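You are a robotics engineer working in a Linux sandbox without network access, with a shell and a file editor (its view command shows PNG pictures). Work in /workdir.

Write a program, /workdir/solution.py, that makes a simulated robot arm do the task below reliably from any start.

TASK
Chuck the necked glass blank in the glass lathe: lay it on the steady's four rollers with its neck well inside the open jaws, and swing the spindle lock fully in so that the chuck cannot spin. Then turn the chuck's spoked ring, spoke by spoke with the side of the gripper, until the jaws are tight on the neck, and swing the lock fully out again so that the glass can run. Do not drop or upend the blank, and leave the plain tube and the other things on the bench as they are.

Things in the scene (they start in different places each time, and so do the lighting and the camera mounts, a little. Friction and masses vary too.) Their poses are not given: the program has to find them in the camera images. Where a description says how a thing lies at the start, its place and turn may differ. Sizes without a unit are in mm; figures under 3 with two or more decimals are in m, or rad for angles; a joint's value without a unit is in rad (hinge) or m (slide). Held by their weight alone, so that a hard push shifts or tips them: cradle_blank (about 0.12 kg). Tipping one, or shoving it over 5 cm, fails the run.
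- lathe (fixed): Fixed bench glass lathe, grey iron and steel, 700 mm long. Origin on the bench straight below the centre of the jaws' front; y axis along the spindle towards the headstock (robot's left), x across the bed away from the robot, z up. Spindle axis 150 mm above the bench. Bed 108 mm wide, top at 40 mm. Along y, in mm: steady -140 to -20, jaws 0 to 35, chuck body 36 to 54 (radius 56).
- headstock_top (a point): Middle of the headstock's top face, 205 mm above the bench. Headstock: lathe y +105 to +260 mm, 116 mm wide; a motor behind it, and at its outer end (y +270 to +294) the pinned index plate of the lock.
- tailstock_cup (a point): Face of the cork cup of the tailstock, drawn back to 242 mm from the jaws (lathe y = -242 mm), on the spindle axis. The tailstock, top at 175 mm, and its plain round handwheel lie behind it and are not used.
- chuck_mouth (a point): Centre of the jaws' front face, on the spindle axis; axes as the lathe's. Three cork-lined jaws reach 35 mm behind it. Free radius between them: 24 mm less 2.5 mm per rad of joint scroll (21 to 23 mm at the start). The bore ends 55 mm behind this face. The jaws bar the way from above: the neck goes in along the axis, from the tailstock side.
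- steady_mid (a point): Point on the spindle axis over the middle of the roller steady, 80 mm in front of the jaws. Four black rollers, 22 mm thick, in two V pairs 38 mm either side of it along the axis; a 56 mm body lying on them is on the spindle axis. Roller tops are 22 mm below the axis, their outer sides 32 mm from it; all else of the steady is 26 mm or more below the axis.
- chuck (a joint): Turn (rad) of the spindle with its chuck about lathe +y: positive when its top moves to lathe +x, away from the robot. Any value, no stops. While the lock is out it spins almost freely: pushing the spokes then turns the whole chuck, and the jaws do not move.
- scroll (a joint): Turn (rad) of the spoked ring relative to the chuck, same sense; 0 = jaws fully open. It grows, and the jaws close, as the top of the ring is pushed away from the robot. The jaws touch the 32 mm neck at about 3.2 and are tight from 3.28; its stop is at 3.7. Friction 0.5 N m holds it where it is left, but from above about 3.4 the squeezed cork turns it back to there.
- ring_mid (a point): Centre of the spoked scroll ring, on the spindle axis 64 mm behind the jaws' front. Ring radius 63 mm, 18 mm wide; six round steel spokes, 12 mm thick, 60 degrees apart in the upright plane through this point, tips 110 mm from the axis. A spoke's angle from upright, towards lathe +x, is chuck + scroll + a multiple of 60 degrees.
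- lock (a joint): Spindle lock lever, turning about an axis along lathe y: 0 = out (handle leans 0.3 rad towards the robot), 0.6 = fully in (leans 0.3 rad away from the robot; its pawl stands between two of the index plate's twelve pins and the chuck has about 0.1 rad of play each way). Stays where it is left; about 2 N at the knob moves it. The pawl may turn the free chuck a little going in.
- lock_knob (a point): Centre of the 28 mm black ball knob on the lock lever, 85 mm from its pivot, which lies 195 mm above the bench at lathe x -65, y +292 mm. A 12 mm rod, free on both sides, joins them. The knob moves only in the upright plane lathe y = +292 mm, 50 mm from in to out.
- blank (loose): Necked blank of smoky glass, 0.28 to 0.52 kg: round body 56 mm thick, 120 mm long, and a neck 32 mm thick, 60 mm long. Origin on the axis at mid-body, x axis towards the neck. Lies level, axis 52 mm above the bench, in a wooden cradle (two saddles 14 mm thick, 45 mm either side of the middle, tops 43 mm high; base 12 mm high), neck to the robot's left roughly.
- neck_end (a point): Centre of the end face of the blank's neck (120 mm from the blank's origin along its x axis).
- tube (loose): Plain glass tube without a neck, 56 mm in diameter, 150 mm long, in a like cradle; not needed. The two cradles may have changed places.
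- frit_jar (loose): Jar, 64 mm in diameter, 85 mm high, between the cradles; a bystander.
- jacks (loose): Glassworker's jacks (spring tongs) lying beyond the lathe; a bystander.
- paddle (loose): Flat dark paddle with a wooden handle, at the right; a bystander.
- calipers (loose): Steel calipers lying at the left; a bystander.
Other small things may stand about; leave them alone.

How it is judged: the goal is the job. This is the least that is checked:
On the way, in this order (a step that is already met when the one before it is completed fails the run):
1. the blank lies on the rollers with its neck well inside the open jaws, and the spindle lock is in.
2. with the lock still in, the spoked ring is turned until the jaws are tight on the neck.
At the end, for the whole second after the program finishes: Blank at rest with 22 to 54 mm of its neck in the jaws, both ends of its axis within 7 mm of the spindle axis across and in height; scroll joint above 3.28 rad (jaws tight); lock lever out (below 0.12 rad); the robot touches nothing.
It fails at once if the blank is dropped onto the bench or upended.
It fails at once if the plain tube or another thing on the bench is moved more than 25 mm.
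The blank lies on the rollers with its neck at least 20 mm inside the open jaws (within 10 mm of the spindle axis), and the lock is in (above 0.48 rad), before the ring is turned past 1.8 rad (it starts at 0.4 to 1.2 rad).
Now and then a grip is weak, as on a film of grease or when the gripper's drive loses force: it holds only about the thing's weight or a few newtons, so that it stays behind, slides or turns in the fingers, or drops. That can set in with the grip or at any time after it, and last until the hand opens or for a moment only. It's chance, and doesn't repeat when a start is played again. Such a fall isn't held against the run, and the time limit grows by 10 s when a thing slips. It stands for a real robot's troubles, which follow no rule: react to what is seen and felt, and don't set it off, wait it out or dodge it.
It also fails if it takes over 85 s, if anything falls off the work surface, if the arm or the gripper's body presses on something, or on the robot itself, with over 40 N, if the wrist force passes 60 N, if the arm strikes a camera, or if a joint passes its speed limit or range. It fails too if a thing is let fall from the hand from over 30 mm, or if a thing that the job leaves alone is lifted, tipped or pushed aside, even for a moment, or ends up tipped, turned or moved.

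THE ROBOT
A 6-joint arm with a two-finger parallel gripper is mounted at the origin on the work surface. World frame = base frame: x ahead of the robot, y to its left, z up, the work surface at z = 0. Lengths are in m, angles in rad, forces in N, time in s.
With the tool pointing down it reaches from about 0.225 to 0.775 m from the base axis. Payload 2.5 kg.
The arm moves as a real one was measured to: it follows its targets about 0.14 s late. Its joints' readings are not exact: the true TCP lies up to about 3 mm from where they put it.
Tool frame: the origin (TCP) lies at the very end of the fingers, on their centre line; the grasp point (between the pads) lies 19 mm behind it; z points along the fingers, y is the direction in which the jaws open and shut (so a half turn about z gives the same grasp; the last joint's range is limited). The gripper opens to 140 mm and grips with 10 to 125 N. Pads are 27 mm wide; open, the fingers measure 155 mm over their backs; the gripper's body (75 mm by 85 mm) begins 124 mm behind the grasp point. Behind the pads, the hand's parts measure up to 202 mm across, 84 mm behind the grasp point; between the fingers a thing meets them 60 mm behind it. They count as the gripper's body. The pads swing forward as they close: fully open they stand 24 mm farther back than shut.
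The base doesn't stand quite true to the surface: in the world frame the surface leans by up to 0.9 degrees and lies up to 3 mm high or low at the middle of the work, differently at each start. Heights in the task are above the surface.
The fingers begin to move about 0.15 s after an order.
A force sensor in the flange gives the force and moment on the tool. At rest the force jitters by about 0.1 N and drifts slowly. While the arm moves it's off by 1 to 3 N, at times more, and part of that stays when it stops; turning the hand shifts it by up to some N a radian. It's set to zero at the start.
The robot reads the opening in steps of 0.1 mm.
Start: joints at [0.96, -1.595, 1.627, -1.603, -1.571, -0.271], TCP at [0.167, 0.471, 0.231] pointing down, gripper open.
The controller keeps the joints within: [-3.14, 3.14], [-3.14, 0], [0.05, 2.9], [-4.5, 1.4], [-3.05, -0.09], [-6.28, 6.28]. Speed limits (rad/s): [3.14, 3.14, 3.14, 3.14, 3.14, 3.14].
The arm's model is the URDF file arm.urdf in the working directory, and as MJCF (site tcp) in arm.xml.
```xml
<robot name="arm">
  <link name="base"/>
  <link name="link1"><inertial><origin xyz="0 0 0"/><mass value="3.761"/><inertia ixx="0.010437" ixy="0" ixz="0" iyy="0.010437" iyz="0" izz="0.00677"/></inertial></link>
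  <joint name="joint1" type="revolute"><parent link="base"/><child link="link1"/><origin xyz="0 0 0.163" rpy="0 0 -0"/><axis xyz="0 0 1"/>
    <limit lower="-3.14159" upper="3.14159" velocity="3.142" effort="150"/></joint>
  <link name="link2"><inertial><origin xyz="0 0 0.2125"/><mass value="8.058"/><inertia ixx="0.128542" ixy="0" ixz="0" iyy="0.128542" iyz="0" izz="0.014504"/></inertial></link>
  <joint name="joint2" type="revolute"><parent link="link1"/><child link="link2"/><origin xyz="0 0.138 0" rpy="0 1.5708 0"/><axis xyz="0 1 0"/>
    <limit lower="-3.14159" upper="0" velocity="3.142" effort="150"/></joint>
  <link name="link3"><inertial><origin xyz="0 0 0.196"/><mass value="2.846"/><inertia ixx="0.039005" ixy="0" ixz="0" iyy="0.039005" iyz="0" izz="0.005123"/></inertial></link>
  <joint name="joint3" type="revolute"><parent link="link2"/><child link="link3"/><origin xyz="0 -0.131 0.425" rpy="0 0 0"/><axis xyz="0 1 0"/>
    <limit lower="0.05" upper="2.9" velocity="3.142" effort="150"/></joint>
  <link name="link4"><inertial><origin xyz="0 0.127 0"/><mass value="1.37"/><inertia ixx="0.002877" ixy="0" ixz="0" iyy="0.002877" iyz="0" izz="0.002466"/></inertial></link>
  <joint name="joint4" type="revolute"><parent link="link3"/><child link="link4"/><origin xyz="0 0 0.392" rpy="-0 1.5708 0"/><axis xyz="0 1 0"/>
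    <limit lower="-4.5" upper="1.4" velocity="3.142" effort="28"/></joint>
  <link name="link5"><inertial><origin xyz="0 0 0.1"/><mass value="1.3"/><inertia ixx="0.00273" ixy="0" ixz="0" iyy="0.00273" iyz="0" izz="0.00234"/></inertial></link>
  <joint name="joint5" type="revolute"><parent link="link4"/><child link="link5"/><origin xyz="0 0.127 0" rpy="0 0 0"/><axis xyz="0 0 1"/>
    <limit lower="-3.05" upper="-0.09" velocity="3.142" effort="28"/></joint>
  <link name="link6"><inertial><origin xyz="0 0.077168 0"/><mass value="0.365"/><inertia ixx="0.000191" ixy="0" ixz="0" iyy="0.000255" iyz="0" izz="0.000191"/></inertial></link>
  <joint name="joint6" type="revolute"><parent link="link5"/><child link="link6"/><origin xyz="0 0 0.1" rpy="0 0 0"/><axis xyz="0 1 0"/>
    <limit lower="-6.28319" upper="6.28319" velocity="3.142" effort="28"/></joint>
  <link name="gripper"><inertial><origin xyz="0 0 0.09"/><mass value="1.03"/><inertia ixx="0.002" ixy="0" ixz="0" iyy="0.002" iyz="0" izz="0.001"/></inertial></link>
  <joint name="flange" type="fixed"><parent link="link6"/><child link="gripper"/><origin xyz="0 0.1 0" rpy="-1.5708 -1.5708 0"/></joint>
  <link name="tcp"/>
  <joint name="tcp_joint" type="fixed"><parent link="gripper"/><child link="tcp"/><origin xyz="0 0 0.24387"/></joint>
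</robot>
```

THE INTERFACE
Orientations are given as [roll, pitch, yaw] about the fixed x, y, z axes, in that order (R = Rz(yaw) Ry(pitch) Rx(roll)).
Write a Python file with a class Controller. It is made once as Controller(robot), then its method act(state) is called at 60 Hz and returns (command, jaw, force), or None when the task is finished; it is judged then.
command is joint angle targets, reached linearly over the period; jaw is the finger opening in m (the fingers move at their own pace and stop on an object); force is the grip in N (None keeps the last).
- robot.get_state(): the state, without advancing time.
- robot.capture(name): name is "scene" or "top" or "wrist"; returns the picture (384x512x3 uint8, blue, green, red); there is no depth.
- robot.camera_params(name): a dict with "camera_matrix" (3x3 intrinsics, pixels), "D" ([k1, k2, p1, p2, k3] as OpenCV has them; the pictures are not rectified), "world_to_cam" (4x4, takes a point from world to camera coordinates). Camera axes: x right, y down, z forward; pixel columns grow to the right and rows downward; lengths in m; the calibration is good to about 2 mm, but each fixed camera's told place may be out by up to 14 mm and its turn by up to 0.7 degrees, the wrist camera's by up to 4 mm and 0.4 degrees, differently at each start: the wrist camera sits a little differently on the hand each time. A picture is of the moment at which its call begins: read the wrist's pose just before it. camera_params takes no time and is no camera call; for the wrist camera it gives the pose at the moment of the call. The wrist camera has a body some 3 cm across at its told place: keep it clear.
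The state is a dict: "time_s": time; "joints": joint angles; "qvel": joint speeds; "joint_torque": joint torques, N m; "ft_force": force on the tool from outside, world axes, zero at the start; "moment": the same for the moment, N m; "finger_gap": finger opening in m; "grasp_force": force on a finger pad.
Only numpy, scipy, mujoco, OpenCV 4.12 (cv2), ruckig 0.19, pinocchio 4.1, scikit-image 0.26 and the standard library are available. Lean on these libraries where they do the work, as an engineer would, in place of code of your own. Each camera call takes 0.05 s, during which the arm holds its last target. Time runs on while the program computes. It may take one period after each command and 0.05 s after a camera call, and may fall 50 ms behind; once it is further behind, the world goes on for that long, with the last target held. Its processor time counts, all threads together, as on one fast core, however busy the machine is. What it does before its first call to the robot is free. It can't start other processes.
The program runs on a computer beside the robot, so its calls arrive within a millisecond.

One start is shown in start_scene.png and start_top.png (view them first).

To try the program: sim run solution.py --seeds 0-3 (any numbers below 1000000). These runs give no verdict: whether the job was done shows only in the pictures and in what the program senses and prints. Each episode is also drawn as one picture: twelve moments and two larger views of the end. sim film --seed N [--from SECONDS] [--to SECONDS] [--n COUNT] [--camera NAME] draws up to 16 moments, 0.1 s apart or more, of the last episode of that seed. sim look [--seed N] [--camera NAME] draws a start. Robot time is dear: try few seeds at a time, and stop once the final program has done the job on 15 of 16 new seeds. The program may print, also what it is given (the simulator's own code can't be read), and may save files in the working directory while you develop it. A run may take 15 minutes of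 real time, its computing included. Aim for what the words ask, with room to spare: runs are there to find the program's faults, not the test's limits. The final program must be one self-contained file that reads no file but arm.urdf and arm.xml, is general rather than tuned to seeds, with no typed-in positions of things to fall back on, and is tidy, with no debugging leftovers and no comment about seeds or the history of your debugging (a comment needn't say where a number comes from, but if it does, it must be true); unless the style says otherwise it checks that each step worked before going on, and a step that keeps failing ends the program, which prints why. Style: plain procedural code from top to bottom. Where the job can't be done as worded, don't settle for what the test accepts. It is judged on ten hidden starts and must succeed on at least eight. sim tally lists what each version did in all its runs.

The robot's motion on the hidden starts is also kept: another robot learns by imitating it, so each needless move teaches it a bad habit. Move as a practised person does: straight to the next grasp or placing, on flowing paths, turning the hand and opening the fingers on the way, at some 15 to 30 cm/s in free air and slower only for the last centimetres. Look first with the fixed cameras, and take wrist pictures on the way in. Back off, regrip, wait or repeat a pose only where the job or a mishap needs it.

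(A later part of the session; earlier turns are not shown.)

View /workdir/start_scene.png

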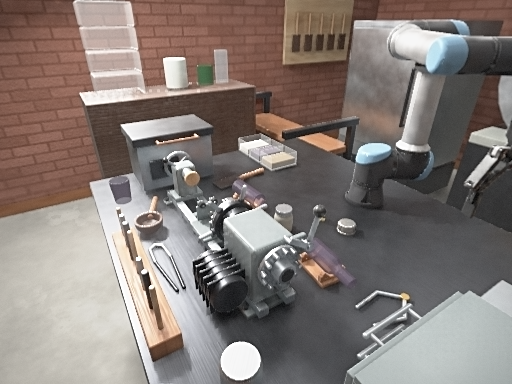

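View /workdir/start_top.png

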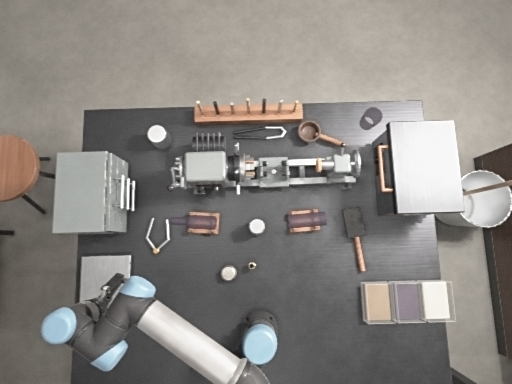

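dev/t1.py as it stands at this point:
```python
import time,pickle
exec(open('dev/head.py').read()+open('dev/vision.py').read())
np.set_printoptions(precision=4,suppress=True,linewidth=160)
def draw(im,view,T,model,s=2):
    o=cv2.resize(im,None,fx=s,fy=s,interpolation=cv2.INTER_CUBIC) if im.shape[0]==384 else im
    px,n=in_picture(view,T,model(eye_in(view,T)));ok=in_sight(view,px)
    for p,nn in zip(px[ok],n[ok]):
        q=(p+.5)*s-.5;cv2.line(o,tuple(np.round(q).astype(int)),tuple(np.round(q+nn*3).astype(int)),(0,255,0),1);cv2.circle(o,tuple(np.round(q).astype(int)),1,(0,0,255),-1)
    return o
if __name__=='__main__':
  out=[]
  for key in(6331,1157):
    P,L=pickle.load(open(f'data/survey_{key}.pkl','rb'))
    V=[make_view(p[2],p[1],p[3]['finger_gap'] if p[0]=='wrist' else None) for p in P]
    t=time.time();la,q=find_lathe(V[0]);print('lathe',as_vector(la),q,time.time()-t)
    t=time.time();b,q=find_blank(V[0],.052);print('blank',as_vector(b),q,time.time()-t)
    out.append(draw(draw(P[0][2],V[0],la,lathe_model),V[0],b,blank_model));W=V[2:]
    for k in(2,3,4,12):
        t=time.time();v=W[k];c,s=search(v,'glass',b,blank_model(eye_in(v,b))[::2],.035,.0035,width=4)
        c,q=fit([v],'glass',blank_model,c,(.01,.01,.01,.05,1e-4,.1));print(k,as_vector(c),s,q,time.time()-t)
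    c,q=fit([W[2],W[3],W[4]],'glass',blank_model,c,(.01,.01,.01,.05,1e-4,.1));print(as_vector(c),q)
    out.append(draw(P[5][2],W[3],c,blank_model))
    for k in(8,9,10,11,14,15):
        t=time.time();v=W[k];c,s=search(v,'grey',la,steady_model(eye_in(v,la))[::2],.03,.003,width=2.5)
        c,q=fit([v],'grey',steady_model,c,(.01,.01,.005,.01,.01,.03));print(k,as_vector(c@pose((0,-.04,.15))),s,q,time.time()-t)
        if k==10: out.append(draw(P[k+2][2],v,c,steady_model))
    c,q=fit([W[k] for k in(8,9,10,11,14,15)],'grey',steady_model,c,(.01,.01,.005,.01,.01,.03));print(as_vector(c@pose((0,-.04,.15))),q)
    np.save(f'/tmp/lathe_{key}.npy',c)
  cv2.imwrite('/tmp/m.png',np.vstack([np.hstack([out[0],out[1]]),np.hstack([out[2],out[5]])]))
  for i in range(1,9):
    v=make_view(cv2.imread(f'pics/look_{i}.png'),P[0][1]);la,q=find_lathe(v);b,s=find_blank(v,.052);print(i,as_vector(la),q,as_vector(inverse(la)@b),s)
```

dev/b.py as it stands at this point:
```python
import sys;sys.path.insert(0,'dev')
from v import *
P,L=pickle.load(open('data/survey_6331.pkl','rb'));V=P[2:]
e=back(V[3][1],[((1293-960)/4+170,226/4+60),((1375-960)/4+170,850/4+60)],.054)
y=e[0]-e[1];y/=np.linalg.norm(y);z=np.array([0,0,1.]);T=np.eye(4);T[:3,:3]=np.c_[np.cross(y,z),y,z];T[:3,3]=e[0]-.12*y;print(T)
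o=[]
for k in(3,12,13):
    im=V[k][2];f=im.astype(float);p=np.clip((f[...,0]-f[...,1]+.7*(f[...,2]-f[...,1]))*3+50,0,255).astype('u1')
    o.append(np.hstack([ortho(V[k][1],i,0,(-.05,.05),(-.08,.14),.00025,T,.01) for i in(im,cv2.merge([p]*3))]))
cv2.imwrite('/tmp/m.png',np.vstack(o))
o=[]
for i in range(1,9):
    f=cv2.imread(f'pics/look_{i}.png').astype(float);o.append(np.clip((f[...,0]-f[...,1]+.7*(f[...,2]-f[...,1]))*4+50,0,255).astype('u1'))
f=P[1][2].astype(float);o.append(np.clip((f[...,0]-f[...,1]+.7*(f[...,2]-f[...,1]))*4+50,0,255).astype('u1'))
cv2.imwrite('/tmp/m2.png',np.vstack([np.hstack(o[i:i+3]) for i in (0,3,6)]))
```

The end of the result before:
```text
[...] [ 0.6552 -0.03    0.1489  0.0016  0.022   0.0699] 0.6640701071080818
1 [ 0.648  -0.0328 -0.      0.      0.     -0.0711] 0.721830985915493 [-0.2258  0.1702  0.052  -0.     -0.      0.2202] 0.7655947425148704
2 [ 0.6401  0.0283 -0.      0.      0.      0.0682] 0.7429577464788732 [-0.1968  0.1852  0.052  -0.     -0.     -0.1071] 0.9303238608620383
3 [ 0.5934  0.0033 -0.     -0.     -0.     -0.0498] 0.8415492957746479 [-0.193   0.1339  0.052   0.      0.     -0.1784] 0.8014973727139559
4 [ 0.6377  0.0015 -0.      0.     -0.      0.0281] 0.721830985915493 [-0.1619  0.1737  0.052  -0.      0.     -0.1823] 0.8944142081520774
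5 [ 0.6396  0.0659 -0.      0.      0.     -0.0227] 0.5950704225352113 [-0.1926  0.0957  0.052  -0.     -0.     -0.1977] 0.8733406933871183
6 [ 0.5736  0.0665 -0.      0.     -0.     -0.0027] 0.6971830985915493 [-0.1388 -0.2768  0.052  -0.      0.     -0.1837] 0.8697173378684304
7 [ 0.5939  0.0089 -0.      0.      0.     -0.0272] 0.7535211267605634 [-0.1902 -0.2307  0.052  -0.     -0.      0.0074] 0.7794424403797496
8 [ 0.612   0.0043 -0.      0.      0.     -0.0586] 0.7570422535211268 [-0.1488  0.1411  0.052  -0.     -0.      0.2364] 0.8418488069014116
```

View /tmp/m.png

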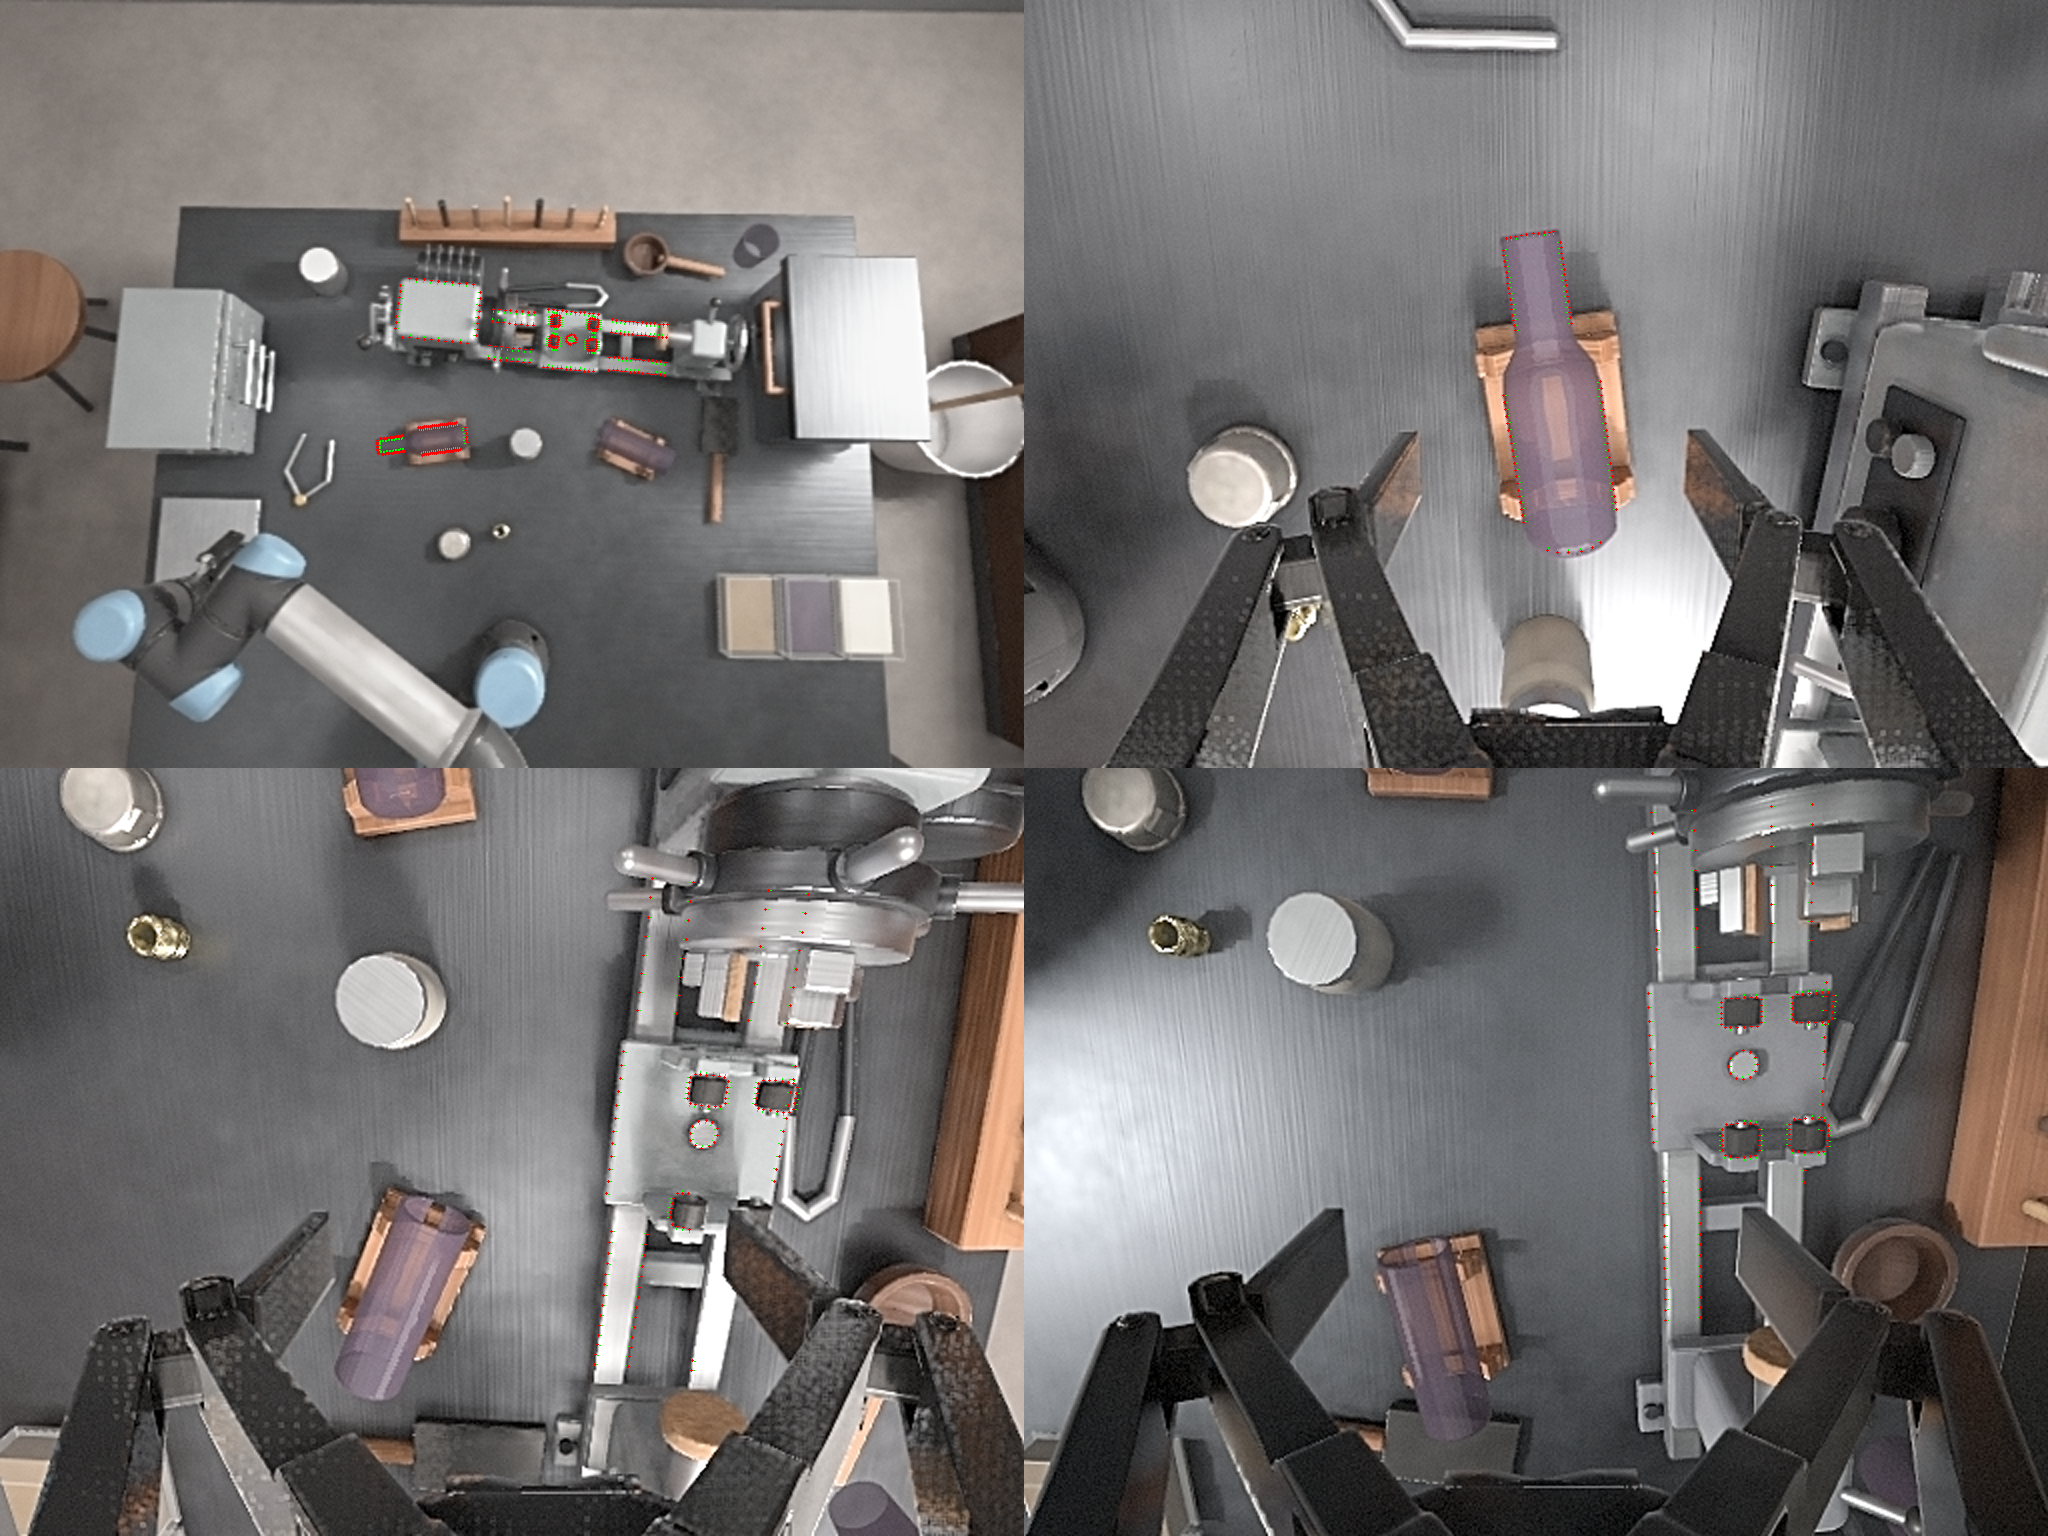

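```bash
cd /workdir; mkdir -p data/top; (for s in $(seq 8 47); do f=$(sim look --seed $s --camera top | awk '{print $2}'); mv $f data/top/$s.png; done; for i in 1 2 3 4 5 6 7 8; do cp pics/look_$i.png data/top/$((i-1)).png; done) > /dev/null 2>&1 &
cat > dev/cal.py <<'E'
exec(open('dev/t1.py').read().split("if __name__")[0])
from scipy.optimize import least_squares
def steady(eye,d):
    parts=[circle(np.array([0,STEADY_Y,d['bz']]),d['br'],np.eye(3)[0],np.eye(3)[1],12)]
    for near,far in((-d['ro'],-d['ri']),(d['ri'],d['ro'])):
        for s,e,c in((-.285,-.16,14),(-.005,.095,8)):
            parts+=[line((far,s,d['rz']),(far,e,d['rz']),c),line((near,e,d['rz']),(near,s,d['rz']),c)]
    x,z=d['px'],d['pz']
    parts += [line((x,-.137,z),(x,-.023,z),12),line((-x,-.023,z),(-x,-.137,z),12)]
    for x in(-d['rx'],d['rx']):
        for y in(STEADY_Y-d['ry'],STEADY_Y+d['ry']):
            a,b=np.array([x,y-d['rl'],.117]),np.array([x,y+d['rl'],.117])
            parts+=[reverse(rod_sides(eye,a,b,d['rr'],5)),reverse(rod_end(eye,a,d['rr'],-1,6)),reverse(rod_end(eye,b,d['rr'],1,6))]
    return np.vstack(parts)
def blank(eye,d):
    return np.vstack([rod_sides(eye,(0,-.046,0),(0,.036,0),d['R'],20),rod_sides(eye,(0,.068,0),(0,.116,0),d['r'],16),rod_end(eye,np.array([0,d['ty'],0]),d['tr'],-1,6),rod_end(eye,np.array([0,.12,0]),d['r'],1,10)])
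def bundle(sets,model,d,ch,prior):
    keys=list(d);x=np.r_[list(d.values()),np.zeros(6*len(sets))];n=len(keys);x0=x.copy()
    for reach in(3,2,2):
        ms=[]
        for i,(vs,T) in enumerate(sets):
            c=x[n+6*i:n+6*i+6];Tn=T@pose(c[:3],c[3:])
            for v in vs:
                o=model(eye_in(v,Tn),dict(zip(keys,x)));pts,px,nn,_=find_edges(v,ch,Tn,o,reach)
                idx=[np.abs(o[:,:3]-p).sum(1).argmin() for p in pts];ms.append((i,v,idx,px,nn))
        def f(x):
            r=[]
            for i,v,idx,px,nn in ms:
                c=x[n+6*i:n+6*i+6];Tn=sets[i][1]@pose(c[:3],c[3:]);o=model(eye_in(v,Tn),dict(zip(keys,x)))
                r.append(((project(v,Tn,o[idx,:3])-px)*nn).sum(1))
            return np.concatenate(r+[(x-x0)[:n]/.01,(x[n:].reshape(-1,6)/prior).ravel()])
        r=least_squares(f,x,loss='cauchy',f_scale=.5,x_scale=.001,max_nfev=25);x=r.x
    print({k:round(v*1000,1) for k,v in zip(keys,x)},np.median(abs(r.fun)))
    for i,(vs,T) in enumerate(sets):
        c=x[n+6*i:n+6*i+6];print(as_vector(T@pose(c[:3],c[3:])))
S=[];B=[]
for key in(6331,1157):
    P,L=pickle.load(open(f'data/survey_{key}.pkl','rb'));W=[make_view(p[2],p[1],p[3]['finger_gap']) for p in P[2:]]
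    S.append(([W[k] for k in(8,9,10,11,14,15)],np.load(f'/tmp/lathe_{key}.npy')))
    b=pose((.437,.153,.052),(0,0,.138)) if key==6331 else pose((.44,.182,.05),(0,0,-.042))
    B.append(([W[k] for k in(2,3,4,6,7,12,13)],b))
bundle(S,steady,dict(bz=.058,br=.01,ro=.054,ri=.026,rz=.04,px=.062,pz=.047,rx=.021,ry=.038,rl=.008,rr=.011),'grey',[.01]*3+[.05]*3)
bundle(B,blank,dict(R=.028,r=.016,ty=-.059,tr=.02),'glass',[.01,.01,.01,.05,.001,.1])
E
python3 dev/cal.py; wait
cat > dev/t2.py <<'E'
exec(open('dev/t1.py').read().split("if __name__")[0])
P=pickle.load(open('data/start_6331.pkl','rb'))
for i in range(48):
    v=make_view(cv2.imread(f'data/top/{i}.png'),P['top'][0]);la,q=find_lathe(v);b,s=find_blank(v,.052);print(i,as_vector(la)[[0,1,5]],round(q,2),as_vector(inverse(la)@b)[[0,1,5]],round(s,2))
E
python3 dev/t2.py
```

```text
{'bz': np.float64(59.8), 'br': np.float64(9.9), 'ro': np.float64(53.7), 'ri': np.float64(26.6), 'rz': np.float64(38.7), 'px': np.float64(62.6), 'pz': np.float64(50.8), 'rx': np.float64(20.7), 'ry': np.float64(38.9), 'rl': np.float64(8.0), 'rr': np.float64(10.3)} 0.31591187364495354
[ 0.6539 -0.0383  0.0019  0.0044 -0.0034 -0.0771]
[ 0.6495  0.0094 -0.0023 -0.0029  0.0197  0.0715]
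{'R': np.float64(27.3), 'r': np.float64(15.4), 'ty': np.float64(-59.6), 'tr': np.float64(20.3)} 0.17556142564782265
[0.4366 0.1532 0.0571 0.0117 0.0008 0.1366]
[ 0.4401  0.1821  0.0531 -0.0046  0.0001 -0.0438]
0 [ 0.6559 -0.0394 -0.0904] 0.82 [-0.2321  0.1754  0.2278] 0.78
1 [0.6491 0.0243 0.051 ] 0.81 [-0.2022  0.1903 -0.1011] 0.93
2 [ 0.6001 -0.0003 -0.0633] 0.83 [-0.1967  0.1381 -0.1751] 0.81
3 [ 0.6451 -0.0039  0.016 ] 0.82 [-0.1637  0.1844 -0.1818] 0.91
4 [ 0.6487  0.0612 -0.0398] 0.78 [-0.1972  0.1004 -0.1916] 0.88
5 [ 0.5823  0.0622 -0.0244] 0.73 [-0.1398 -0.2787 -0.1743] 0.88
6 [ 0.6017  0.0048 -0.046 ] 0.89 [-0.1926 -0.2331  0.0155] 0.78
7 [ 0.6192 -0.0006 -0.0721] 0.85 [-0.1519  0.1467  0.2374] 0.85
Traceback (most recent call last):
  File "/workdir/dev/t2.py", line 4, in <module>
    v=make_view(cv2.imread(f'data/top/{i}.png'),P['top'][0]);la,q=find_lathe(v);b,s=find_blank(v,.052);print(i,as_vector(la)[[0,1,5]],round(q,2),as_vector(inverse(la)@b)[[0,1,5]],round(s,2))
                                                                                                                                                           ~~~~~~~~~~~^~
ValueError: matmul: Input operand 1 does not have enough dimensions (has 0, gufunc core with signature (n?,k),(k,m?)->(n?,m?) requires 1)
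```

```bash
cd /workdir; sed -i 's/;print(i,as_vector(la)/\n    if b is None: print(i,"NONE");continue\n    print(i,as_vector(la)/' dev/t2.py; python3 dev/t2.py | tail -40;  python3 -c "
import cv2,numpy as np
ims=[cv2.imread(f'data/top/{i}.png')[70:290,110:420] for i in range(8,44)]
cv2.imwrite('/tmp/m.png',np.vstack([np.hstack(ims[i:i+6]) for i in range(0,36,6)]))"
```

View /tmp/m.png

```text
8 NONE
9 [ 0.5796 -0.0131  0.0286] 0.78 [-0.1648 -0.1984  0.2756] 0.91
10 [ 0.6587 -0.0689 -0.0162] 0.71 [-0.2512  0.2204  0.1966] 0.78
11 [ 0.6297 -0.0205 -0.058 ] 0.78 [-0.2098 -0.2795 -0.3271] 0.89
12 [ 0.6248  0.0558 -0.0581] 0.8 [-0.1474  0.1179 -0.2341] 0.89
13 [ 0.6748  0.0449 -0.0118] 0.85 [-0.1843  0.083  -0.3279] 0.69
14 [ 0.6553 -0.0128  0.061 ] 0.82 [-0.201  -0.185   0.1495] 0.97
15 [ 0.5873  0.0102 -0.0372] 0.77 [-0.1277 -0.2187  0.113 ] 0.78
16 [ 0.621   0.022  -0.0239] 0.83 [-0.2434  0.1533  0.2682] 0.76
17 [ 0.6049 -0.0072 -0.0505] 0.73 [-0.147  -0.25    0.1354] 0.86
18 [ 0.6481  0.0638 -0.0389] 0.83 [-0.1361 -0.2772  0.234 ] 0.93
19 [ 0.6338  0.0262 -0.0667] 0.76 [-0.1911 -0.3052  0.0684] 0.84
20 [ 0.5762 -0.0408 -0.0124] 0.67 [-0.1577 -0.2512  0.1863] 0.75
21 [ 0.5884  0.008  -0.0841] 0.79 [-0.1306 -0.2016 -0.22  ] 0.69
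22 [ 0.6299 -0.0068  0.0259] 0.85 [-0.2067 -0.2139  0.1161] 0.79
23 [ 0.6512 -0.0005 -0.0695] 0.84 [-0.2657  0.0925 -0.1823] 0.62
24 [ 0.6181 -0.0288 -0.0059] 0.73 [-0.2322  0.2376 -0.2239] 0.77
25 [ 0.5685 -0.0207  0.0175] 0.69 [-0.1367  0.1325  0.1154] 0.77
26 [ 0.5891 -0.0101  0.0249] 0.81 [-0.2058 -0.2432 -0.1966] 0.86
27 [ 0.65   -0.0523 -0.0475] 0.78 [-0.2413  0.2462 -0.1166] 0.72
28 [ 0.6424  0.0714 -0.0696] 0.71 [-0.238   0.1478  0.4789] 0.92
29 [ 0.5754  0.0188 -0.0157] 0.85 [-0.1723  0.1764  0.0784] 0.85
30 [0.6593 0.0247 0.0356] 0.88 [-0.226  -0.2841 -0.2275] 0.9
31 [ 0.5801 -0.0143  0.0178] 0.85 [-0.1529  0.1967 -0.0375] 0.8
32 [ 0.6194 -0.0325 -0.025 ] 0.82 [-0.1527 -0.2373  0.0982] 0.72
33 [ 0.6233  0.0521 -0.0543] 0.83 [-0.1593  0.1213  0.0712] 0.77
34 [0.6065 0.0582 0.041 ] 0.75 [-0.2139 -0.3356  0.0998] 0.68
35 [ 0.6359 -0.0085  0.0907] 0.87 [-0.2078 -0.3192  0.2099] 0.82
36 [ 0.6346  0.0044 -0.0282] 0.78 [-0.2024  0.216   0.3675] 0.66
37 [0.6257 0.0205 0.0656] 0.8 [-0.178   0.1467 -0.3598] 0.9
38 [ 0.6312 -0.0168  0.0103] 0.68 [-0.162  -0.2535  0.0144] 0.83
39 [ 0.5622  0.0542 -0.0518] 0.83 [-0.175  -0.3334 -0.3121] 0.92
40 [ 0.6433  0.0343 -0.0645] 0.79 [-0.1457 -0.2696  0.0517] 0.83
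41 [0.666  0.0668 0.0757] 0.78 [-0.2248 -0.3486  0.0243] 0.77
42 [0.6198 0.0194 0.0159] 0.7 [-0.2081  0.1611  0.1341] 0.86
43 [ 0.653  -0.0162  0.0415] 0.87 [-0.1893  0.226  -0.0939] 0.78
44 [ 0.578  -0.0193  0.0704] 0.82 [-0.1643  0.194  -0.1239] 0.95
45 [ 0.6359 -0.0485  0.058 ] 0.76 [-0.1686 -0.2236  0.0415] 0.81
46 [ 0.5916 -0.0154  0.0401] 0.74 [-0.219   0.2557  0.3087] 0.84
47 [ 0.5927 -0.02   -0.0455] 0.83 [-0.1671  0.1651  0.2585] 0.75
```

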